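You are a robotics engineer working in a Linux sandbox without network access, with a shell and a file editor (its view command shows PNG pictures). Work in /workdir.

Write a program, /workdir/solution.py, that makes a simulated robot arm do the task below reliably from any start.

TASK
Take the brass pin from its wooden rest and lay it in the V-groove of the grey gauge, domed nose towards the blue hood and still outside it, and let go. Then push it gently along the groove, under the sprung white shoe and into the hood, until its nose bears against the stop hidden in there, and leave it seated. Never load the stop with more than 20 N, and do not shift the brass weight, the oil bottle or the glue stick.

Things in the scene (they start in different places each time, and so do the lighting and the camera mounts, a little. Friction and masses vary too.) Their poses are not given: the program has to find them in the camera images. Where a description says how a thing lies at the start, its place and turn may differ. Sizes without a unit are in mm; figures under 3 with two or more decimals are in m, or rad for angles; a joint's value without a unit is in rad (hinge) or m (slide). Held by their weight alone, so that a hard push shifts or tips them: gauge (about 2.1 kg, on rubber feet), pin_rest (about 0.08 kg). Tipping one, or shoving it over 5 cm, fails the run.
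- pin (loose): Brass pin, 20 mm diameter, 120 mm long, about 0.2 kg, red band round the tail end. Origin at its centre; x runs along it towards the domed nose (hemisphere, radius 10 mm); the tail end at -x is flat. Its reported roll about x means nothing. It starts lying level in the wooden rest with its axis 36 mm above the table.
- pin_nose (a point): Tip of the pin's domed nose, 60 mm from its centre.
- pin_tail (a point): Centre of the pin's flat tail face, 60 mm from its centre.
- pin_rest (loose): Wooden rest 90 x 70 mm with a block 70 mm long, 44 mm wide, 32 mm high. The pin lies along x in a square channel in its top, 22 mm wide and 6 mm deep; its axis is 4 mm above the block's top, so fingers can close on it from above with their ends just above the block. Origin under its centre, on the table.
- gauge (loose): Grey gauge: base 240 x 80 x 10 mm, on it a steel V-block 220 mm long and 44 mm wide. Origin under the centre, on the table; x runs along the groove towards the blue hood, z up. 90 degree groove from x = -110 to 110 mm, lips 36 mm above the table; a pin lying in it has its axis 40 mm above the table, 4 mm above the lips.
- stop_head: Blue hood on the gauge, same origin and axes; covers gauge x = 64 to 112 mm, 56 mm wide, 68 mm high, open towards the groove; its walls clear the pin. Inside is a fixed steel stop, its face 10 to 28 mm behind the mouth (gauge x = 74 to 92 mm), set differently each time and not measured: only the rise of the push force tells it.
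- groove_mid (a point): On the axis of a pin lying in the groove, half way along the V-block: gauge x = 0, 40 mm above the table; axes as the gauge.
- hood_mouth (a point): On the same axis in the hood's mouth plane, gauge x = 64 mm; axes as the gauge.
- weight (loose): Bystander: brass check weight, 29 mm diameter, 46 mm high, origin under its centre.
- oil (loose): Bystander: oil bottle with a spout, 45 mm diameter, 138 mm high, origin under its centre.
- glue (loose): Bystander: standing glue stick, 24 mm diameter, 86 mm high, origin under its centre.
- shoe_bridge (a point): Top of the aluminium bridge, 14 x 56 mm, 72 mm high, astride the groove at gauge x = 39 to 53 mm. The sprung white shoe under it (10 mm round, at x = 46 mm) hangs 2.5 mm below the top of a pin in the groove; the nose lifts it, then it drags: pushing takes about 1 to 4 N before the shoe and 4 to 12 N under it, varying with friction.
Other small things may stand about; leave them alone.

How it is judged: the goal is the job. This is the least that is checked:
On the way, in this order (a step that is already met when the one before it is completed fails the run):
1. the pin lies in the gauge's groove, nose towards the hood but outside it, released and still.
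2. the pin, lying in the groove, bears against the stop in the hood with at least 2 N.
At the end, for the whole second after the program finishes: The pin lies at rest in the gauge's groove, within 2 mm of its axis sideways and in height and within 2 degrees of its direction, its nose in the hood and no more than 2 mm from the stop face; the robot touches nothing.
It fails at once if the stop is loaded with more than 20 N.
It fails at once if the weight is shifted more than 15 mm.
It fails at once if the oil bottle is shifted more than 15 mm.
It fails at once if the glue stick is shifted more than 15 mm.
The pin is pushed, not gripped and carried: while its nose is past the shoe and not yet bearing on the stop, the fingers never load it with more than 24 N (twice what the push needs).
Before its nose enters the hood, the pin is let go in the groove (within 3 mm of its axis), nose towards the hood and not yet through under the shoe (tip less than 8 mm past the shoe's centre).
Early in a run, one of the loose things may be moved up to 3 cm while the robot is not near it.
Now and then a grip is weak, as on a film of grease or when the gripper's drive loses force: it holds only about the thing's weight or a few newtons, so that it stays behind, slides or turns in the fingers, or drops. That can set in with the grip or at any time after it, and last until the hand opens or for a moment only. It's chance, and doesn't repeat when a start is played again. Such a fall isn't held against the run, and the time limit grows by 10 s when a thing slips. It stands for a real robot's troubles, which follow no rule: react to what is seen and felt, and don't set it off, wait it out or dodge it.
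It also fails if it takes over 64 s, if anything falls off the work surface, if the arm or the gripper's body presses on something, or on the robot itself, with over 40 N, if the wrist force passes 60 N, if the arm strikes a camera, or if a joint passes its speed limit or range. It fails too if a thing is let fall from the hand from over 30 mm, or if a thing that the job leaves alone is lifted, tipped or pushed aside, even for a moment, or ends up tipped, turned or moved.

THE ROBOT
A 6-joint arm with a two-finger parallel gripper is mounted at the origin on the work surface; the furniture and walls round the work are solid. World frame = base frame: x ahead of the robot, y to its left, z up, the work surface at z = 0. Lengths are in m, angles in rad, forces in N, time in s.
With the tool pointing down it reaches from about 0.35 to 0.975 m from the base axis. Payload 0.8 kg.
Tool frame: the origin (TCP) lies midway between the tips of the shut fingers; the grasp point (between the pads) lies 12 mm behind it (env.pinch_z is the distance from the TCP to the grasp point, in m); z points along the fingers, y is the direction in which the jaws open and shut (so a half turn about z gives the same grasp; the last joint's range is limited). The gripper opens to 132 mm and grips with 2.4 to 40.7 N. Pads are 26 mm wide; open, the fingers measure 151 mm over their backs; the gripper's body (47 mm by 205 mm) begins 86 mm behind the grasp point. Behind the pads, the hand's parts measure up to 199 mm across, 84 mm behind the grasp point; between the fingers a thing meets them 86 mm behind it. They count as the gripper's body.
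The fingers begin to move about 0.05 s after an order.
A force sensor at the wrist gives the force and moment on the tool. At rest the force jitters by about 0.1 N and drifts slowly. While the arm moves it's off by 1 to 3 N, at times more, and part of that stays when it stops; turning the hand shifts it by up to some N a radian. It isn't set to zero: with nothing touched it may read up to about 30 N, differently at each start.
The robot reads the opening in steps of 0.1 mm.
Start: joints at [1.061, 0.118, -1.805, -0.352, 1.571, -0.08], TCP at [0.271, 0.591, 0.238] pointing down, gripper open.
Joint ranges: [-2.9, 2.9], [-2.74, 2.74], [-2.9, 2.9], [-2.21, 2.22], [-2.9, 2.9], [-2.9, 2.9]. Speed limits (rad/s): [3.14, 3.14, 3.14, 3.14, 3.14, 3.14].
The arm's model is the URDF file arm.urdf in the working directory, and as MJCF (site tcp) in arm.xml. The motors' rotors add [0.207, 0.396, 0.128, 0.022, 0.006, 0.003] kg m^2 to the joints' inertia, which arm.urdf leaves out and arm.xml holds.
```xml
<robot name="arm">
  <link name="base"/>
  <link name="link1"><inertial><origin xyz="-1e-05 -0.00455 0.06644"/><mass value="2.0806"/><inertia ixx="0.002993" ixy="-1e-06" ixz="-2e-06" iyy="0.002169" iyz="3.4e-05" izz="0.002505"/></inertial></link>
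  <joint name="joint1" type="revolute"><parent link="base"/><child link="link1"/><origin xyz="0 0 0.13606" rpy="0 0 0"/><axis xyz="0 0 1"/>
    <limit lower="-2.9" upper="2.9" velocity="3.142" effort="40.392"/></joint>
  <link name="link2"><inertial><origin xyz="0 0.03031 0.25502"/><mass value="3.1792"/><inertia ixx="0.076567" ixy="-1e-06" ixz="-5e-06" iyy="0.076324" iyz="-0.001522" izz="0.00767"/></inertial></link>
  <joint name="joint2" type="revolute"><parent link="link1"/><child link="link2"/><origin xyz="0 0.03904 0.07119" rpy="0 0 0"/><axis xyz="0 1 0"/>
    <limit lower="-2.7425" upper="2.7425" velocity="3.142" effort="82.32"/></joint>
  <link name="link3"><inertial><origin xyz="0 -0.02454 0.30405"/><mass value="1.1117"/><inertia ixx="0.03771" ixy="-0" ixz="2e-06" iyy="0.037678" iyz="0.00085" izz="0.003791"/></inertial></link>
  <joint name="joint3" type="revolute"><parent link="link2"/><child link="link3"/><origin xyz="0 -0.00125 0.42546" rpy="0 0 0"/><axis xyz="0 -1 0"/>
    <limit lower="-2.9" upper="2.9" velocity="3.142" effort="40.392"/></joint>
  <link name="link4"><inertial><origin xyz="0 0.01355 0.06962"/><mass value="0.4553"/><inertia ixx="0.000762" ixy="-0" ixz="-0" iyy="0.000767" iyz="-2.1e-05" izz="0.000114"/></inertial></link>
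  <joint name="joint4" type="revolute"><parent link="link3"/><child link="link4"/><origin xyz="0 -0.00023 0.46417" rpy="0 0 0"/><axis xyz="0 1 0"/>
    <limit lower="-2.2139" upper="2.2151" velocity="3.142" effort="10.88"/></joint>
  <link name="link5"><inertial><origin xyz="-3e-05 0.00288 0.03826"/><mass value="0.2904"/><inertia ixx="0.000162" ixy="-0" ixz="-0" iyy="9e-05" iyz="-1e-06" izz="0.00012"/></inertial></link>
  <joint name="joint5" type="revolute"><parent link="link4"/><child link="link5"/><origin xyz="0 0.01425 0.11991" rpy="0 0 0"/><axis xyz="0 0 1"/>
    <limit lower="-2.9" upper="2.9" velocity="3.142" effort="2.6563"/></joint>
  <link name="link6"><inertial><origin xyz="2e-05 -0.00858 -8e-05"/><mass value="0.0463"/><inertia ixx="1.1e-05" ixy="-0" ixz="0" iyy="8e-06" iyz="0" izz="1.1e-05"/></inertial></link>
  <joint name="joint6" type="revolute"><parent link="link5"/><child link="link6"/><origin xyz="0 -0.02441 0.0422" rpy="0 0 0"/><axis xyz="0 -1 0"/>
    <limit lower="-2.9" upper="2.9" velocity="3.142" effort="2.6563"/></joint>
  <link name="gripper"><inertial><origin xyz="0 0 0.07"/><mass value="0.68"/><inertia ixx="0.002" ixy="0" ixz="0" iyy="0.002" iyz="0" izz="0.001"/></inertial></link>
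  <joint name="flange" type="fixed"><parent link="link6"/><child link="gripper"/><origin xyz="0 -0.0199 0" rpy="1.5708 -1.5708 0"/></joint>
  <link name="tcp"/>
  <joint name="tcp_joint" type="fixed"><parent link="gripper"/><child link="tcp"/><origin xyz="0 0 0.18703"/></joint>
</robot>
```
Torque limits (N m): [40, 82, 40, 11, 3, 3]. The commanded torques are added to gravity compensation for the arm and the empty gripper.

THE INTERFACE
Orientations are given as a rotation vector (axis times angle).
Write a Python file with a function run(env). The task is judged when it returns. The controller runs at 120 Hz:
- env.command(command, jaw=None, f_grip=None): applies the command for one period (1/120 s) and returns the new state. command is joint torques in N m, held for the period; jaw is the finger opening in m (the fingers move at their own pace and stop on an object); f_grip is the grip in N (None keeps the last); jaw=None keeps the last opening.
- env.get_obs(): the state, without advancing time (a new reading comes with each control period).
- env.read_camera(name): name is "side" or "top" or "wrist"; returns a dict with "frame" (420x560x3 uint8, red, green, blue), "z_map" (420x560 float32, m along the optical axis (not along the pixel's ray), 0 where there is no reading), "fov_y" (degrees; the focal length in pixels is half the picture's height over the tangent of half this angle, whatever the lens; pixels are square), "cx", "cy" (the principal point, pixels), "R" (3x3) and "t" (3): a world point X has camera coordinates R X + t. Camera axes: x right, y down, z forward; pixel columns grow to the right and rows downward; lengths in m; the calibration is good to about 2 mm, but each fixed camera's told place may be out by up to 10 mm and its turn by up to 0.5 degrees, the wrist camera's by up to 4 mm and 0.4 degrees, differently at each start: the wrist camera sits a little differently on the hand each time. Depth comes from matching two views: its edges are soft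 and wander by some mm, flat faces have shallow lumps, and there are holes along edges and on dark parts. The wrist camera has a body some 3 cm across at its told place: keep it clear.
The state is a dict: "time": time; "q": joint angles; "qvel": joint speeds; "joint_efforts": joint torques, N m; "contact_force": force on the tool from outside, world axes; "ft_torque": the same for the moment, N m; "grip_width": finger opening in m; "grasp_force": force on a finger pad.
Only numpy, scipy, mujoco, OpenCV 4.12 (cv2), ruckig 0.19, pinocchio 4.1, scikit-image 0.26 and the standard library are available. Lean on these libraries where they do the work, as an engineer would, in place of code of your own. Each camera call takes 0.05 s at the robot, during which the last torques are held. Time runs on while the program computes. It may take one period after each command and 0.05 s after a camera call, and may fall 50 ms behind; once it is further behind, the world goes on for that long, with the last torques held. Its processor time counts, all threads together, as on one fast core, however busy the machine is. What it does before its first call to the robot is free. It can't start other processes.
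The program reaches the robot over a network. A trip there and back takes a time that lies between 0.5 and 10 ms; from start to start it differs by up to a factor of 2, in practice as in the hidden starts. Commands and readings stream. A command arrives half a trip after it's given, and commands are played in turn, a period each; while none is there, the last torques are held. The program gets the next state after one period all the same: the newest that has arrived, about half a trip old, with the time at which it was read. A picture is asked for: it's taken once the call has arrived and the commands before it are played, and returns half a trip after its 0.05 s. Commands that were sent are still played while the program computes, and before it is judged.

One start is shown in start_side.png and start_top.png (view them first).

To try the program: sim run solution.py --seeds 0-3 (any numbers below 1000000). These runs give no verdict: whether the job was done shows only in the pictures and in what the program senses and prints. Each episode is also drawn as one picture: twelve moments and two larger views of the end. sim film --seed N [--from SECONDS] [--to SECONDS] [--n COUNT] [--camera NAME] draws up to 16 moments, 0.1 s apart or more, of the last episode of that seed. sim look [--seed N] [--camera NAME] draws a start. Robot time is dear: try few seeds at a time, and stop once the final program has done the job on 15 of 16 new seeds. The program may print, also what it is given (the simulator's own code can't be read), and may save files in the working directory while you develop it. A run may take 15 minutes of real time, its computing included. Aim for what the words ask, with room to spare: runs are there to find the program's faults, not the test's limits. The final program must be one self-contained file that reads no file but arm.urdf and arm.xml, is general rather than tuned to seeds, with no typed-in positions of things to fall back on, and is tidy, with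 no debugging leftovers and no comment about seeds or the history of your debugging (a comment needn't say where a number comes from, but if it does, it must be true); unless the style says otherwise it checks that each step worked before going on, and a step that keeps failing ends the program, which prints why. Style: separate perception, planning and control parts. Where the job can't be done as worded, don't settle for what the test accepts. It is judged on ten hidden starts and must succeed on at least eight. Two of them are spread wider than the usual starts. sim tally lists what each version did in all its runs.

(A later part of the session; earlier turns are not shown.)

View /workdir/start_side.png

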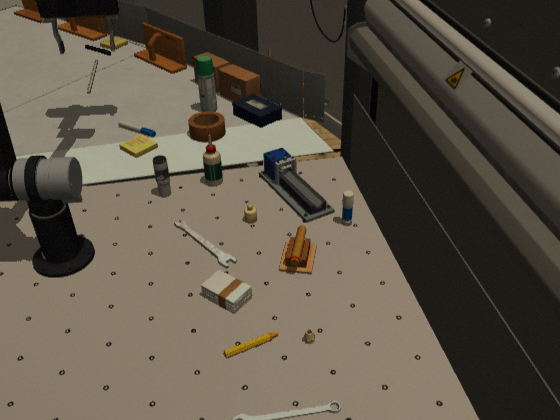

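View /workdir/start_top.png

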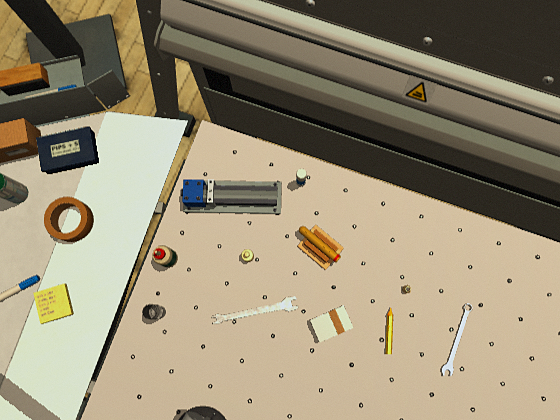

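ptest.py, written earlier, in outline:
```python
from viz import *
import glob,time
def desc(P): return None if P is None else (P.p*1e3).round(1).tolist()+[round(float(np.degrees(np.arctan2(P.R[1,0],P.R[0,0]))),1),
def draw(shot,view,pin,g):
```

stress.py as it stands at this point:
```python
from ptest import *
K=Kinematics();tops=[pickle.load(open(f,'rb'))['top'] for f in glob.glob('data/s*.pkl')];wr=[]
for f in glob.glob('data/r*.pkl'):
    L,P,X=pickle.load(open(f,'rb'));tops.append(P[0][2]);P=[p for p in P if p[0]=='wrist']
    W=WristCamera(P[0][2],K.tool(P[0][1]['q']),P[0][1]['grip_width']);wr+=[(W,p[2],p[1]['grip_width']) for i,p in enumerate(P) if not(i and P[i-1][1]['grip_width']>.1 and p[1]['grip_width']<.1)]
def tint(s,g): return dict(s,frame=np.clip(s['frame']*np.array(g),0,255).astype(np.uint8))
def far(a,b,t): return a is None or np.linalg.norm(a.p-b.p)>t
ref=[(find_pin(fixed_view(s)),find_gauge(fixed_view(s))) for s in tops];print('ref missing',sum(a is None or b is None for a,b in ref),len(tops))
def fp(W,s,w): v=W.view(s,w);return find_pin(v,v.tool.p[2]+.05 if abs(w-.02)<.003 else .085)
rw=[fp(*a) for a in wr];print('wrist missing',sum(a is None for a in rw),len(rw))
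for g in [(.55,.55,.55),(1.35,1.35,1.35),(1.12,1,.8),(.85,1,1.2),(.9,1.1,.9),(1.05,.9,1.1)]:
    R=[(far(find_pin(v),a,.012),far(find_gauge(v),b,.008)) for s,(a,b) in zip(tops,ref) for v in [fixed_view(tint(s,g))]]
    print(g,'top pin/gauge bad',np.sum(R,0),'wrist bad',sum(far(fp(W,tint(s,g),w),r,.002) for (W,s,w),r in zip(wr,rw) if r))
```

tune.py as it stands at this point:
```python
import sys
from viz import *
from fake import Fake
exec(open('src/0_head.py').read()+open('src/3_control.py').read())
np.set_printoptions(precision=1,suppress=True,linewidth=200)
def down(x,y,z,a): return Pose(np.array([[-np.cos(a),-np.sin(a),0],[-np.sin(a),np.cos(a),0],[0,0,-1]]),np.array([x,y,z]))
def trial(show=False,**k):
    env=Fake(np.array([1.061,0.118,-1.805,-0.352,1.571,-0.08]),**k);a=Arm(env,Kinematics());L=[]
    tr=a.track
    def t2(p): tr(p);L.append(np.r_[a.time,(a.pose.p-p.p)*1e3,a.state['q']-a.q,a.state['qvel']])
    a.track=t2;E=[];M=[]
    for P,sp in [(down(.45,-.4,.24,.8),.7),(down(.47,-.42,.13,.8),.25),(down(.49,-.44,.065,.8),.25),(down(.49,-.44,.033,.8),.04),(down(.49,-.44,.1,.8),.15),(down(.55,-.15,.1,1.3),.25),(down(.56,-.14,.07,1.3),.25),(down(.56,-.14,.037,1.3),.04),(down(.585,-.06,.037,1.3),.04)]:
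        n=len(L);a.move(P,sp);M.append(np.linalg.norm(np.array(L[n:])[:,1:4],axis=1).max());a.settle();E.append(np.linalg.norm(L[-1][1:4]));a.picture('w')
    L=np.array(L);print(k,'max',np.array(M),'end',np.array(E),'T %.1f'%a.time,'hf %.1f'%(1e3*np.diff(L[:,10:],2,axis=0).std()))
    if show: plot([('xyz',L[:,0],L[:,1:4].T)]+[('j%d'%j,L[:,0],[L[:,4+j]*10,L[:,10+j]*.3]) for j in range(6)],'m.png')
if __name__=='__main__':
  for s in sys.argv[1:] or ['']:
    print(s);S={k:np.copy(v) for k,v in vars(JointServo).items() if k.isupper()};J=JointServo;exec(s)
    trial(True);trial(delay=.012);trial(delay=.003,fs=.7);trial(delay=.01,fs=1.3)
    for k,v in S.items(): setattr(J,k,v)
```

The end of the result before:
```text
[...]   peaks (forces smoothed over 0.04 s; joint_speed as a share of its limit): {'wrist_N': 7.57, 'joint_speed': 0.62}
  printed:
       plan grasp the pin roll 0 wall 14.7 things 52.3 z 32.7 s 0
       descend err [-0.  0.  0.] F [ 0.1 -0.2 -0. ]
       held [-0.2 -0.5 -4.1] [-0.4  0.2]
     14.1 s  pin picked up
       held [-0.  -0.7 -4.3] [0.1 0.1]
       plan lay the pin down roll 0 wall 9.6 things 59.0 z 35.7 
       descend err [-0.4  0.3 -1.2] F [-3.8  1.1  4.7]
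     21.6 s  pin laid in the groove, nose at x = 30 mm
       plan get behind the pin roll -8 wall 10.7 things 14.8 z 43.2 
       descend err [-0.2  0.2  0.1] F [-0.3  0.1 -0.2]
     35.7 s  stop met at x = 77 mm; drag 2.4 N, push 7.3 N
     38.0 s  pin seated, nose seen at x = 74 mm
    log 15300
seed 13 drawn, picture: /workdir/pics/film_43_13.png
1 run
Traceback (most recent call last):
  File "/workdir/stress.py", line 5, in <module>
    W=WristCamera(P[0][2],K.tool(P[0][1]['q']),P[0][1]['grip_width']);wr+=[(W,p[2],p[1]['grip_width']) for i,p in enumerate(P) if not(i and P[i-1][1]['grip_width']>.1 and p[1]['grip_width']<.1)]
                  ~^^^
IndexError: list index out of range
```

```bash
cd /workdir; OMP_NUM_THREADS=1 python stress.py; python - <<'E'
from ptest import *
for f in glob.glob('data/r*.pkl'):
    L,P,X=pickle.load(open(f,'rb'))
    if len(X)==0: continue
    k=(L[:,0]>X[-1,0])&(L[:,0]<X[-1,0]+1.2);F=L[k,31:34];d=L[np.searchsorted(L[:,0],X[-1,0]),25:27]-L[np.searchsorted(L[:,0],X[-1,0]-4),25:27];d/=np.linalg.norm(d)
    print(f,'max pull %.1f'%np.convolve(F[:,:2]@d,np.ones(5)/5,'valid').max(),'fz %.1f'%F[:,2].max())
E
sed -n '/- control$/,$p' solution.py
```

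```text
ref missing 0 30
wrist missing 6 103
(0.55, 0.55, 0.55) top pin/gauge bad [0 0] wrist bad 0
(1.35, 1.35, 1.35) top pin/gauge bad [0 0] wrist bad 0
(1.12, 1, 0.8) top pin/gauge bad [0 0] wrist bad 4
(0.85, 1, 1.2) top pin/gauge bad [0 0] wrist bad 0
(0.9, 1.1, 0.9) top pin/gauge bad [0 0] wrist bad 0
(1.05, 0.9, 1.1) top pin/gauge bad [0 0] wrist bad 0
data/r14525.pkl max pull 0.0 fz 2.2
data/r2407.pkl max pull 0.4 fz 1.1
data/r32263.pkl max pull 0.4 fz 0.6
data/r48737.pkl max pull 0.3 fz 1.0
data/r29402.pkl max pull 0.3 fz 1.7
data/r20755.pkl max pull 0.4 fz 1.7
data/r1162.pkl max pull 0.5 fz 0.6
data/r9455.pkl max pull 0.2 fz 1.6
data/r15300.pkl max pull 0.3 fz 1.0
data/r40238.pkl max pull 0.6 fz 1.1
data/r72963.pkl max pull 0.4 fz 1.8
data/r17421.pkl max pull 0.4 fz 1.6
data/r32571.pkl max pull 0.3 fz 1.8
data/r32855.pkl max pull 0.3 fz 1.4
data/r25050.pkl max pull 0.2 fz 1.9
# ------------------------------------------------------------------------- control

DT = 1 / 120


class Kinematics:
    """Kinematics and rigid-body dynamics of the arm, without gravity."""

    def __init__(self):
        self.model = mujoco.MjModel.from_xml_path("arm.xml")
        self.data = mujoco.MjData(self.model)
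        self.gravity = self.model.opt.gravity.copy()
        self.model.opt.gravity[:] = 0

    def tool(self, q):
        self.data.qpos[:] = q
        mujoco.mj_kinematics(self.model, self.data)
        return Pose(self.data.site_xmat[0].reshape(3, 3).copy(), self.data.site_xpos[0].copy())

    def jacobian(self, q):
        self.tool(q)
        mujoco.mj_comPos(self.model, self.data)
        jac = np.zeros((6, 6))
        mujoco.mj_jacSite(self.model, self.data, jac[:3], jac[3:], 0)
        return jac

    def solve(self, pose, q, iterations=2):
        """Joint angles for a tool pose, by Newton steps from nearby angles q."""
        for _ in range(iterations):
            now = self.tool(q)
            twist = np.r_[pose.p - now.p, cv2.Rodrigues(pose.R @ now.R.T)[0].ravel()]
            q = q + np.clip(np.linalg.solve(self.jacobian(q), twist), -0.3, 0.3)
        return q

    def torque(self, q, speed, acceleration, gravity=False):
        self.model.opt.gravity[:] = self.gravity * gravity
        self.data.qpos[:], self.data.qvel[:], self.data.qacc[:] = q, speed, acceleration
        mujoco.mj_inverse(self.model, self.data)
        return self.data.qfrc_inverse.copy()


class JointServo:
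    """Tracking for geared joints with a spring, play and much friction.

    The angle is read behind the spring and the speed at the motor. The stiff part of
    the loop acts on the motor's angle (the speed, integrated and slowly pulled to the
    angle read), so that it does not excite the spring.
    """
    KP = np.array([230.0, 650.0, 260.0, 38.0, 11.0, 4.0])
    KD = np.array([12.0, 17.0, 6.0, 0.95, 0.24, 0.045])
    INTEGRAL_RATE = 2.0
    INTEGRAL_BAND = np.array([0.01, 0.01, 0.01, 0.02, 0.06, 0.02])
    PLAY = np.array([0.0055, 0.0, 0.0, 0.0, 0.004, 0.0])
    BLEND_RATE = np.array([1.6, 3.0, 6.0, 4.5, 4.0, 4.0])
    CATCH_UP_RATE = 3.7
    FRICTION_SHARE = 0.95
    SPEED_SCALE = np.array([0.985, 0.99, 1.0, 0.9, 0.75, 0.77])
    COULOMB = np.array([1.4, 2.4, 1.6, 0.33, 0.09, 0.075])
    LOAD_FRICTION = 0.2
    VISCOUS = np.array([1.2, 1.6, 1.2, 0.7, 0.22, 0.23])
    LIMIT = np.array([40.0, 82.0, 40.0, 10.8, 2.65, 2.65])
    CREEP_SPEED = np.array([0.003, 0.003, 0.003, 0.006, 0.013, 0.013])
    CREEP_RATE = 11.0

    def __init__(self, kinematics, q):
        self.kinematics = kinematics
        self.motor = q.copy()
        self.integral = np.zeros(6)

    def torque(self, state, q, speed, acceleration):
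        motor_speed = state["qvel"] / self.SPEED_SCALE
        lag = state["q"] - self.motor
        beyond_play = (lag - np.clip(lag, -self.PLAY, self.PLAY)) * (self.PLAY > 0)
        self.motor += DT * (motor_speed + self.BLEND_RATE * lag + self.CATCH_UP_RATE * beyond_play)
        error = q - self.motor
        self.integral += DT * self.INTEGRAL_RATE * self.KP * np.clip(error, -self.INTEGRAL_BAND, self.INTEGRAL_BAND)
        self.integral = np.clip(self.integral, -self.LIMIT, self.LIMIT)

        inertial = self.kinematics.torque(q, speed, acceleration)
        load = self.kinematics.torque(q, speed, acceleration, gravity=True)
        friction = self.COULOMB + self.LOAD_FRICTION * np.abs(load)
        heading = np.tanh((speed + self.CREEP_RATE * error) / self.CREEP_SPEED)
        torque = (inertial + self.FRICTION_SHARE * friction * heading + self.VISCOUS * speed
                  + self.KP * error + self.KD * (speed - motor_speed) + self.integral)
        return np.clip(torque, -self.LIMIT, self.LIMIT)


class Arm:
    """Streams tool poses to the robot and keeps its latest readings."""
    BUMP_FORCE = 20.0
    MAX_JOINT_SPEED = 2.2

    def __init__(self, env, kinematics):
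        self.env = env
        self.kinematics = kinematics
        self.state = env.get_obs()
        self.q = self.state["q"].copy()
        self.speed = np.zeros(6)
        self.target = kinematics.tool(self.q)
        self.servo = JointServo(kinematics, self.q)
        self.jaw, self.grip = JAW_FULL, 30.0
        self.forces = deque([self.state["contact_force"]], maxlen=24)
        self.force_zero = self.forces[0]

    @property
    def pose(self):
        return self.kinematics.tool(self.state["q"])

    @property
    def time(self):
        return self.state["time"]

    @property
    def width(self):
        return self.state["grip_width"]

    def force(self, samples=5):
        """Outside force on the tool since the last tare, in world axes."""
        return np.mean(list(self.forces)[-samples:], axis=0) - self.force_zero

    def tare(self):
        self.force_zero = np.mean(self.forces, axis=0)

    def send(self, torque):
        self.state = self.env.command(torque, jaw=self.jaw, f_grip=self.grip)
        self.forces.append(self.state["contact_force"])

    def track(self, pose):
        """One control period towards a pose next to the last one."""
        q = self.kinematics.solve(pose, self.q)
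        speed = (q - self.q) / DT
        if np.abs(speed).max() > self.MAX_JOINT_SPEED or np.any(
                np.abs(q) > self.kinematics.model.jnt_range[:, 1] - 0.05):
            self.speed = np.zeros(6)
            raise StepFailed("the move is beyond a joint's range or speed")
        acceleration = np.clip((speed - self.speed) / DT, -8, 8)
        self.q, self.speed, self.target = q, speed, pose
        self.send(self.servo.torque(self.state, q, speed, acceleration))

    def hold(self, seconds):
        for _ in range(round(seconds / DT)):
            self.track(self.target)

    def settle(self, tolerance=0.001, timeout=0.8):
        """Hold until the tool has stayed on target for a moment."""
        good = 0
        for _ in range(round(timeout / DT)):
            self.track(self.target)
            good = good + 1 if np.linalg.norm(self.pose.p - self.target.p) < tolerance else 0
            if good >= 15:
                break

    def stay(self):
        """Make the place where the tool is the target."""
        self.q, self.speed, self.target = self.state["q"].copy(), np.zeros(6), self.pose
        self.servo.integral[:] = 0

    def move(self, goal, speed=0.25, until=None, unwind=False):
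        """Straight, minimum-jerk move. If until() turns true it brakes and returns True.

        With unwind, the torque built up against a load fades during the move.
        """
        start = self.target
        shift = goal.p - start.p
        spin = self._spin(start, goal)
        distance = np.linalg.norm(shift)
        duration = max(1.875 * distance / speed, 3.3 * np.sqrt(distance),
                       1.1 * np.linalg.norm(spin), 1.6 * np.sqrt(np.linalg.norm(spin)), 0.6)
        phase, pace, interrupted = 0.0, 1.0, False
        usual_force = self.force()
        while phase < 1 and pace > 0:
            phase = min(1.0, phase + pace * DT / duration)
            s = phase ** 3 * (10 - 15 * phase + 6 * phase ** 2)
            if unwind:
                self.servo.integral *= 1 - DT / 0.25
            self.track(Pose(turn(s * spin) @ start.R, start.p + s * shift))
            # The sensor's offset wanders as the hand turns; a bump stands out as a quick change.
            usual_force += DT / 1.5 * (self.force() - usual_force)
            if np.linalg.norm(self.force() - usual_force) > self.BUMP_FORCE:
                self.stay()
                raise StepFailed("the hand ran into something")
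            interrupted = interrupted or (until is not None and until())
            if interrupted:
                pace -= DT / max(speed, 0.03)
        return interrupted

    def _spin(self, start, goal):
        """Rotation from start to goal, the way round that keeps the last joint in range."""
        spin = Rotation.from_matrix(goal.R @ start.R.T).as_rotvec()
        swing = np.arctan2(goal.p[1], goal.p[0]) - np.arctan2(start.p[1], start.p[0])
        if abs(self.q[5] + swing - spin[2]) > np.pi and np.linalg.norm(spin) > 0.1:
            spin -= 2 * np.pi * unit(spin)
        return spin

    def set_jaw(self, opening, timeout=1.2):
        """Move the fingers and wait until they have stopped."""
        self.jaw = opening
        widths = deque(maxlen=16)
        for _ in range(round(timeout / DT)):
            self.track(self.target)
            widths.append(self.width)
            if len(widths) == widths.maxlen and np.ptp(widths) < 0.0003:
                break

    def picture(self, name):
        """Take a picture. Gear friction holds the arm while it is taken and studied."""
        self.servo.integral[:] = 0
        self.send(np.zeros(6))
        return self.env.read_camera(name)


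class Pusher:
    """Pushes the pin along the groove until the force rises and the pin stalls."""
    SPEED = 0.013
    RISE = 2.8              # over the drag: this much tells the stop
    PRESS = 4.7             # over the drag: no more, or the gauge itself slides
    MAX_FORCE = 17.0
    MAX_YIELD = 0.045       # how far the hand may fall behind its target
    TRIM_RATE = 1.5
    GIVE = 0.001            # m/s per N across the groove

    def __init__(self, arm, gauge, push, drag):
        self.arm, self.gauge, self.push = arm, gauge, push
        self.line = gauge.to_local(push.start.to_parent(push.contact))
        self.travel = self.speed = 0.0
        self.trim = np.zeros(3)
        self.nose = self.line[0] + 2 * PIN_HALF
        self.force = 0.0
        self.drag = drag        # stands in until it is measured under the shoe

    def advance(self, speed):
        """One period. The wrist bends under load: a trim keeps the fingers on the line,
        but gives way to forces across it, which would bind the pin."""
        self.speed += np.clip(speed - self.speed, -0.1 * DT, 0.05 * DT)
        self.travel += self.speed * DT
        self.arm.track(self.push.start.moved(self.gauge.R @ (self.trim + [self.travel, 0, 0])))
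        contact = self.gauge.to_local(self.arm.pose.to_parent(self.push.contact))
        force = self.arm.force(8) @ self.gauge.R
        self.trim += DT * (self.TRIM_RATE * (self.line - contact) + self.GIVE * force) * [0, 1, 1]
        self.trim = np.clip(self.trim, -0.015, 0.015)
        self.nose = contact[0] + 2 * PIN_HALF
        self.force = -force[0]

    def run(self):
        """Push until the pin bears on the stop; the fingers stay on its tail."""
        drags, noses = [], deque(maxlen=round(0.4 / DT))
        stalled, bearing, blocked = False, 0.0, 0.0
        deadline = self.arm.time + 14
        while self.arm.time < deadline:
            in_reach = self.nose > STOP_X[0] - 0.004
            if self.nose > 0.060 and not in_reach and self.force > 1:
                drags.append(self.force)
                self.drag = np.median(drags)
            limit = min(self.drag + self.PRESS, self.MAX_FORCE) if in_reach else self.MAX_FORCE
            behind = self.line[0] + self.travel + 2 * PIN_HALF - self.nose
            headroom = min(limit - self.force, (self.MAX_YIELD - behind) / 0.003)
            self.advance(self.SPEED * np.clip(headroom, -1, 1))

            noses.append(self.nose)
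            still = len(noses) == noses.maxlen and noses[-1] - noses[0] < 0.001
            risen = in_reach and self.force > self.drag + self.RISE
            stalled = risen and (stalled or still)
            bearing = bearing + DT if stalled else 0.0
            blocked = blocked + DT if still and headroom < 0.5 else 0.0
            if bearing > 0.6:
                return
            if blocked > 1.0:
                raise StepFailed(f"the pin stuck at x = {1000 * self.nose:.0f} mm under {self.force:.1f} N")
            if self.nose > STOP_X[1] + 0.012:
                raise StepFailed("the fingers went past the stop's range without meeting it")
        raise StepFailed("the push did not come to an end")

    def release(self):
        """Unwind the load and draw the fingers back from the tail, a little upwards."""
        while self.speed:
            self.advance(0.0)
        back = self.nose - 2 * PIN_HALF - self.line[0] - 0.010
        self.arm.move(self.push.start.moved(self.gauge.R @ [back, 0, 0.003]), 0.06, unwind=True)
        self.arm.hold(0.2)


# ------------------------------------------------------------------------- the job

def lies_in_groove(pin, gauge):
    """Whether both ends are on the groove's axis; a nose under the bridge must be."""
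    tail, nose = (gauge.inverse() @ pin).to_parent([[-PIN_HALF, 0, 0], [PIN_HALF, 0, 0]])

    def off_axis(point):
        return np.hypot(point[1], point[2] - GROOVE_AXIS_HEIGHT)

    return (nose[0] - tail[0] > 0.115 and -0.02 < nose[0] < STOP_X[1] + 0.01 and off_axis(tail) < 0.004
            and (off_axis(nose) < 0.004 or nose[0] > BRIDGE_X + 0.015))


class Job:
    ATTEMPTS = 4
    TOUCH_FORCE = 3.5
    KNOCK_FORCE = 9.0

    def __init__(self, env):
        self.arm = Arm(env, Kinematics())
        self.wrist = None
        self.carrying = False
        self.drag = 4.0
        self.pin = self.gauge = self.grasp = None
        self.scene = None       # coarse, from the top camera
        self.close = None       # exact, from the wrist camera

    def say(self, text):
        print(f"{self.arm.time:5.1f} s  {text}")

    def run(self):
        for attempt in range(self.ATTEMPTS):
            try:
                if self.scene is None:
                    self.survey()
                    self.inspect_gauge()
                    self.inspect_pin(0.025)
                else:
                    self.recover()
                    self.inspect_pin(0.002)
                if not lies_in_groove(self.pin, self.gauge):
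                    self.lay(self.pick())
                self.push()
                return
            except StepFailed as failure:
                self.say(f"attempt {attempt + 1} failed: {failure}")
        self.say("giving up")
        self.arm.stay()
        self.arm.hold(0.3)

    # Looking

    def survey(self):
        """Find the gauge, the pin and the obstacles with the fixed cameras."""
        self.arm.hold(0.2)
        top = fixed_view(self.arm.picture("top"))
        gauge, pin = find_gauge(top), find_pin(top)
        if gauge is None or pin is None:
            side = fixed_view(self.arm.picture("side"))
            gauge, pin = gauge or self.gauge or find_gauge(side), pin or find_pin(side)
        if gauge is None or pin is None:
            raise StepFailed(f"the {'pin' if gauge else 'gauge'} is not in view")
        self.gauge, self.pin = gauge, pin
        if self.scene is None:
            wall = find_wall(top, gauge.p)
            self.scene = Surroundings(wall, obstacle_points(top, wall, pin))

    def look(self):
        self.arm.settle(0.002, 0.5)
        shot = self.arm.picture("wrist")
        if self.wrist is None:
            self.wrist = WristCamera(shot, self.arm.pose, self.arm.width)
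        view = self.wrist.view(shot, self.arm.width)
        self.scene.wall = self.scene.wall.refined(view)
        return view

    def note_surroundings(self, view, pin, keep=False):
        """Obstacles in a wrist view, with the tall ones that it may have missed."""
        known = self.close.things if keep else self.scene.things[self.scene.things[:, 2] > 0.1] + 0.01 * UP
        self.close = Surroundings(self.scene.wall, np.vstack([known, obstacle_points(view, self.scene.wall, pin)]))

    def look_at_gauge(self, flipped=False):
        """View from above the place where the pin is to lie."""
        self.travel(self.scene.look_pose(self.gauge.moved(-0.032 * self.gauge.R[:, 0]), flipped))
        return self.look()

    def inspect_gauge(self):
        self.gauge = fit_gauge(self.look_at_gauge(), self.gauge, 0.003) or self.gauge

    def inspect_pin(self, tolerance):
        """Measure the pin from above, until it is within a tolerance of the last sighting."""
        for _ in range(6):
            self.travel(self.scene.look_pose(self.pin, needs_flip(self.pin)))
            view = self.look()
            before, pin = self.pin, find_pin(view)
            if pin is None:
                raise StepFailed("the pin is not where it was seen")
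            self.pin = resting_pose(pin)
            if (np.linalg.norm(pin.p - before.p) < tolerance and pin.R[:, 0] @ before.R[:, 0] > 0.97
                    and needs_flip(pin) == needs_flip(before)):
                break
        else:
            raise StepFailed("the pin does not lie still")
        if np.all(np.abs(self.gauge.to_local(pin.p)[:2]) < (0.12, 0.05)):
            self.gauge = fit_gauge(view, self.gauge, 0.003) or self.gauge
        self.note_surroundings(view, self.pin)
        # A second look, with the fingers moved, shows what they hid.
        self.arm.set_jaw(JAW_CLEAR)
        self.note_surroundings(self.look(), self.pin, keep=True)

    def held_pin(self, view):
        """Pose of the pin in the tool frame. The pads fix it sideways."""
        self.check_grip()
        pin = find_pin(view, ceiling=view.tool.p[2] + 0.05)
        seen = view.tool.inverse() @ pin if pin else None
        if seen is None or abs(seen.p[1]) > 0.005 or abs(seen.p[2]) > 0.02:
            raise StepFailed("the pin is not seen between the fingers")
        x = unit(seen.R[:, 0] * [1, 0, abs(seen.R[2, 0]) > 0.02])
        y = unit(np.cross(-UP, x))
        return Pose(np.column_stack([x, y, np.cross(x, y)]), seen.p * [1, 0, 1])

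    def nose_x(self):
        return self.gauge.to_local(self.pin.to_parent([-PIN_HALF, 0, 0]))[0] + 2 * PIN_HALF

    # Moving

    def holding(self):
        return self.carrying and abs(self.arm.width - 2 * PIN_RADIUS) < 0.003

    def slipped(self):
        return self.carrying and not self.holding()

    def check_grip(self):
        if self.slipped():
            raise StepFailed("the pin slipped out of the hand")

    def let_go(self):
        self.carrying = False
        self.arm.set_jaw(JAW_CLEAR)

    def move(self, goal, speed, until=lambda: False):
        """Move; if the pin is being carried, stop and fail as soon as it is lost."""
        stopped = self.arm.move(goal, speed, lambda: self.slipped() or until())
        self.check_grip()
        return stopped

    def travel(self, goal):
        """Go to a look pose, over whatever stands on the way."""
        here = self.arm.target
        height = self.scene.travel_height(here.p, goal.p)
        route = [backed_off(here, height)] if here.p[2] < height - 0.01 else []
        standoff = min(0, self.scene.wall.gap(here.p) - LOOK_WALL_GAP + 0.015)
        if standoff < 0 and here.R[:, 0] @ goal.R[:, 0] < 0.5:
            route.append((route or [here])[-1].moved(standoff * self.scene.wall.normal))
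        if goal.p[2] < height - 0.01:
            route.append(backed_off(goal, height))
        for pose in route + [goal]:
            self.move(pose, 0.35 if self.carrying else 0.7)

    def touching(self):
        return self.arm.force()[2] > self.TOUCH_FORCE

    def descend(self, hand):
        """From a look pose to a hand pose, the last stretch slowly and by feel.

        Returns how far above the pose the hand ended.
        """
        arm = self.arm
        self.move(backed_off(hand, arm.target.p[2]), 0.1)
        arm.tare()
        if not self.move(backed_off(hand, hand.p[2] + 0.018), 0.1, lambda: arm.force()[2] > self.KNOCK_FORCE):
            arm.settle()
            arm.tare()
            self.move(hand, 0.03, self.touching)
        arm.hold(0.15)
        self.check_grip()
        return arm.pose.p[2] - hand.p[2]

    # Steps

    def pick(self):
        """Pinch the pin and lift it. Returns its pose in the hand."""
        arm = self.arm
        self.grasp = plan_grasp(self.pin, self.close, needs_flip(self.pin))
        short = self.descend(self.grasp)
        if arm.pose.to_local(self.pin.p)[2] > -0.001:
            raise StepFailed(f"the fingers met something {1000 * short:.0f} mm above the grasp")
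        arm.set_jaw(0.0)
        self.carrying = True
        if not self.holding():
            raise StepFailed(f"the fingers closed to {1000 * arm.width:.0f} mm, not on the pin")
        self.move(backed_off(self.grasp, self.grasp.p[2] + 0.015), 0.06)
        held = self.held_pin(self.look())
        if abs(held.R[2, 0]) > 0.08 or held.p[2] > 0.0005:
            raise StepFailed("the pin slid in the fingers")
        self.say("pin picked up")
        return held

    def lower_into_groove(self, flipped):
        """Look at the gauge past the pin and lower the pin. Returns what went wrong, if anything."""
        view = self.look_at_gauge(flipped)
        held = self.held_pin(view)
        if abs(held.R[2, 0]) > 0.25:
            raise StepFailed("the pin turned in the fingers")
        gauge = fit_gauge(view, self.gauge, 0.003)
        if gauge is None:
            return "the gauge is not where it was seen"
        self.gauge = gauge
        self.note_surroundings(view, view.tool @ held)
        hand = plan_lay(gauge, held, self.close)
        short = self.descend(hand)
        if short > max(0, LIP_HEIGHT - lowest_fingertip(hand)) + 0.002:
            return f"the pin met something {1000 * short:.0f} mm above the groove"
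        return None

    def lay(self, held):
        arm = self.arm
        flipped = held.R[0, 0] > 0
        for _ in range(2):
            trouble = self.lower_into_groove(flipped)
            if trouble is None:
                break
            self.say(trouble)
        else:
            raise StepFailed("the pin could not be laid in the groove")
        self.let_go()
        arm.move(backed_off(arm.target, LOOK_HEIGHT), 0.15, unwind=True)
        view = self.look()
        self.pin = find_pin(view)
        if self.pin is None or not lies_in_groove(self.pin, self.gauge):
            raise StepFailed("the pin does not lie in the groove")
        self.note_surroundings(view, self.pin, keep=True)
        self.say(f"pin laid in the groove, nose at x = {1000 * self.nose_x():.0f} mm")

    def push(self):
        arm = self.arm
        push = plan_push(self.gauge, self.nose_x() - 2 * PIN_HALF, self.close)
        if arm.target.R[:, 0] @ push.start.R[:, 0] < 0:
            self.travel(self.scene.look_pose(self.pin, flipped=False))
        arm.jaw = 0.0
        short = self.descend(push.start)
        if short > 0.002:
            raise StepFailed(f"the fingers met something {1000 * short:.0f} mm above the groove")
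        arm.tare()
        pusher = Pusher(arm, self.gauge, push, self.drag)
        try:
            pusher.run()
            felt = pusher.nose
            self.say(f"stop met at x = {1000 * felt:.0f} mm; drag {pusher.drag:.1f} N, push {pusher.force:.1f} N")
        finally:
            self.drag = pusher.drag
            pusher.release()

        arm.jaw = JAW_CLEAR
        arm.move(backed_off(arm.target, LOOK_HEIGHT + 0.01), 0.15)
        view = self.look()
        self.pin = find_pin(view)
        if self.pin is None or abs(self.nose_x() - felt) > 0.004:
            raise StepFailed("the pin is not seen where the stop was felt")
        self.gauge = fit_gauge(view, self.gauge, 0.003) or self.gauge
        if not lies_in_groove(self.pin, self.gauge) or self.nose_x() < STOP_X[0] - 0.004:
            raise StepFailed("the pin is not seen seated in the hood")
        self.say(f"pin seated, nose seen at x = {1000 * self.nose_x():.0f} mm")

    def put_back(self):
        """Set a pin that is still in the hand down where it was taken from."""
        arm = self.arm
        if np.linalg.norm(arm.target.p - self.grasp.p) > 0.03:
            self.travel(self.scene.look_pose(self.pin, needs_flip(self.pin)))
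            self.move(backed_off(self.grasp, arm.target.p[2]), 0.1)
            arm.hold(0.2)
            arm.tare()
        self.move(self.grasp, 0.04, self.touching)

    def recover(self):
        """Free the hand, rise and find the pin again: from here if it is near, else from afar."""
        arm = self.arm
        arm.stay()
        if self.holding():
            self.put_back()
        self.let_go()
        here = arm.target.p
        arm.move(backed_off(arm.target, max(here[2], self.scene.travel_height(here, here) + 0.02)), 0.2)
        arm.set_jaw(JAW_FULL)
        self.pin = find_pin(self.look())
        if self.pin is None:
            aside = turn(0.8 * UP) @ unit(self.gauge.p)
            self.travel(hand_over(frame_along(np.cross(UP, aside), 0.42 * aside + 0.24 * UP)))
            self.survey()


def run(env):
    Job(env).run()
```

```bash
cd /workdir; python - <<'E'
def rep(a,b):
    global s
    assert a in s,a
    s=s.replace(a,b)
s=open('src/3_control.py').read()
rep("of the arm, without gravity.","of the arm.")
rep("        self.gravity = self.model.opt.gravity.copy()\n        self.model.opt.gravity[:] = 0\n","        self.gravity = self.model.opt.gravity.copy()\n")
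rep('''    def solve(self, pose, q, iterations=2):''','''    def solve(self, pose, q):''');rep("range(iterations)","range(2)")
i=s.index("    KP = ");j=s.index("    def __init__(self, kinematics, q)")
s=s[:i]+'''    KP = np.array([230.0, 650.0, 260.0, 38.0, 11.0, 4.0])
    KD = np.array([12.0, 17.0, 6.0, 0.95, 0.24, 0.045])
    INTEGRAL_RATE = 2.0
    INTEGRAL_BAND = np.array([0.01, 0.01, 0.01, 0.02, 0.06, 0.02])
    LIMIT = np.array([40.0, 82.0, 40.0, 10.8, 2.65, 2.65])

    # Motor angle estimate. Play matters in the joints that gravity does not preload.
    SPEED_SCALE = np.array([0.985, 0.99, 1.0, 0.9, 0.75, 0.77])     # speed read / true speed
    PLAY = np.array([0.0055, 0.0, 0.0, 0.0, 0.004, 0.0])
    BLEND_RATE = np.array([1.6, 3.0, 6.0, 4.5, 4.0, 4.0])
    CATCH_UP_RATE = 3.7

    # Friction, fed forward in the direction in which the joint should move.
    COULOMB = np.array([1.4, 2.4, 1.6, 0.33, 0.09, 0.075])
    LOAD_FRICTION = 0.2
    VISCOUS = np.array([1.2, 1.6, 1.2, 0.7, 0.22, 0.23])
    FRICTION_SHARE = 0.95
    CREEP_SPEED = np.array([0.003, 0.003, 0.003, 0.006, 0.013, 0.013])
    CREEP_RATE = 11.0

'''+s[j:]
rep('''        self.integral += DT * self.INTEGRAL_RATE * self.KP * np.clip(error, -self.INTEGRAL_BAND, self.INTEGRAL_BAND)
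        self.integral = np.clip(self.integral, -self.LIMIT, self.LIMIT)
''','''        growth = self.INTEGRAL_RATE * self.KP * np.clip(error, -self.INTEGRAL_BAND, self.INTEGRAL_BAND)
        self.integral = np.clip(self.integral + DT * growth, -self.LIMIT, self.LIMIT)
''')
rep("MAX_JOINT_SPEED = 2.2","MAX_JOINT_SPEED = 2.6\n    GRIP = 30.0")
rep("self.jaw, self.grip = JAW_FULL, 30.0","self.jaw = JAW_FULL");rep("f_grip=self.grip","f_grip=self.GRIP")
rep('''        spin = self._spin(start, goal)
        distance = np.linalg.norm(shift)
        duration = max(1.875 * distance / speed, 3.3 * np.sqrt(distance),
                       1.1 * np.linalg.norm(spin), 1.6 * np.sqrt(np.linalg.norm(spin)), 0.6)
''','''        spin, twist = self._spin(start, goal)
        distance, angle = np.linalg.norm(shift), max(np.linalg.norm(spin), abs(twist))
        duration = max(1.875 * distance / speed, 3.3 * np.sqrt(distance), 1.1 * angle, 1.6 * np.sqrt(angle), 0.6)
''')
rep('''the way round that keeps the last joint in range."""''','''the way round that keeps the last joint in range,
        and the angle through which that joint turns."""''')
rep("        return spin\n","        return spin, swing - spin[2]\n")
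rep('''    def force(self, samples=5):''','''    @property
    def grip_is_weak(self):
        return self.state["grasp_force"] < 0.4 * self.GRIP

    def force(self, samples=5):''')
open('src/3_control.py','w').write(s)
s=open('src/4_job.py').read()
rep("Whether both ends are on the groove's axis; a nose under the bridge must be.","Whether the pin points at the hood with both ends on the axis (a hidden nose is not checked).")
rep('''not on the pin")
''','''not on the pin")
        if arm.grip_is_weak:
            raise StepFailed("the grip is weak")
''')
rep('''> 0.0005:
            raise StepFailed("the pin slid in the fingers")''','''> 0.0005 or arm.grip_is_weak:
            raise StepFailed("the pin is not held firmly")''')
rep("abs(self.nose_x() - felt) > 0.004","abs(self.nose_x() - felt) > 0.005")
rep('''        """Obstacles in a wrist view, with the tall ones that it may have missed."""
        known = self.close.things if keep else self.scene.things[self.scene.things[:, 2] > 0.1] + 0.01 * UP
        self.close = Surroundings(self.scene.wall, np.vstack([known, obstacle_points(view, self.scene.wall, pin)]))
''','''        """Obstacles in a wrist view, added to the last ones or to the tall ones seen from the top."""
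        wall, things = self.scene.wall, self.scene.things
        known = self.close.things if keep else things[things[:, 2] > 0.1] + 0.01 * UP
        self.close = Surroundings(wall, np.vstack([known, obstacle_points(view, wall, pin)]))
''')
rep("class Job:\n",'class Job:\n    """Look, pick, lay, push. Each step is checked; a failed one leads to a fresh look."""\n')
rep("    def push(self):\n",'    def push(self):\n        """Push the pin home with the shut fingers, draw back and check that it is seated."""\n')
rep("    def lay(self, held):\n",'    def lay(self, held):\n        """Carry the pin to the groove, let it go there and check how it lies."""\n')
rep("        self.drag = 4.0\n","        self.drag = 4.0         # of the pin under the shoe, until measured\n")
open('src/4_job.py','w').write(s)
E
cat >> build.sh <<'E'
cat drop.py - > lost.py <<'X'

_rec=Job.recover;_fp=find_pin
def rec(self):
    global find_pin
    n=[0]
    def f(v,*a,**k):
        n[0]+=1;r=None if n[0]==1 else _fp(v,*a,**k);print('   find',r and r.p.round(3));return r
    find_pin=f
    try:_rec(self)
    finally: find_pin=_fp
Job.recover=rec
X
sed -i 's/29402:3.0/29402:2.75/' lost.py
sed 's/if s.t0 and 0<.*/if s.t0 and jaw>0: s.done=True\n        if s.t0 and not s.done and s.o["time"]-s.t0>0.5: f_grip=2.4/' drop.py > weak.py
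E
sh build.sh; sim run lost.py --seeds 3 | grep -v -e descend; sim run weak.py --seeds 0 | grep -v descend; awk 'length>120' solution.py
```

```text
seed 3: ran (35.48 s, 0.07 s of it while the program computed)
  peaks (forces smoothed over 0.04 s; joint_speed as a share of its limit): {'wrist_N': 3.95, 'joint_speed': 0.32}
  printed:
    drop after 2.75
       plan grasp the pin roll 0 wall 36.3 things 43.0 z 32.7 s 0
       held [ 0.2 -0.2 -3.2] [-0. -0.]
     12.7 s  pin picked up
     14.8 s  attempt 1 failed: the pin slipped out of the hand
       find None
       find [ 0.668 -0.2    0.007]
     25.4 s  attempt 2 failed: there is no room for the hand to grasp the pin
       find None
       find None
       find None
     30.4 s  attempt 3 failed: the pin is not in view
       find None
       find None
       find None
     33.8 s  attempt 4 failed: the pin is not in view
     33.8 s  giving up
    log 29402
seed 3 drawn, picture: /workdir/pics/film_44_3.png
1 run
seed 0: ran (44.14 s, 0.06 s of it while the program computed)
  peaks (forces smoothed over 0.04 s; joint_speed as a share of its limit): {'wrist_N': 8.27, 'joint_speed': 0.32}
  printed:
    drop after 2.3
       plan grasp the pin roll -2 wall 9.3 things 108.9 z 33.1 s -12
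       held [-12.7  -0.3  -2. ] [-0.5  0.9]
     13.2 s  attempt 1 failed: the pin is not held firmly
       plan grasp the pin roll 0 wall 9.3 things 114.1 z 32.7 s -18
       held [-17.5  -0.5  -3.2] [0.1 0. ]
     22.6 s  pin picked up
       held [-17.7  -0.5  -3.3] [0.1 0.5]
       plan lay the pin down roll 0 wall 23.8 things 73.2 z 36.7 
     30.0 s  pin laid in the groove, nose at x = 30 mm
       plan get behind the pin roll 0 wall 21.6 things 30.1 z 41.8 
     40.4 s  stop met at x = 89 mm; drag 3.5 N, push 8.4 N
     42.8 s  pin seated, nose seen at x = 88 mm
    log 32263
seed 0 drawn, picture: /workdir/pics/film_45_0.png
1 run
```

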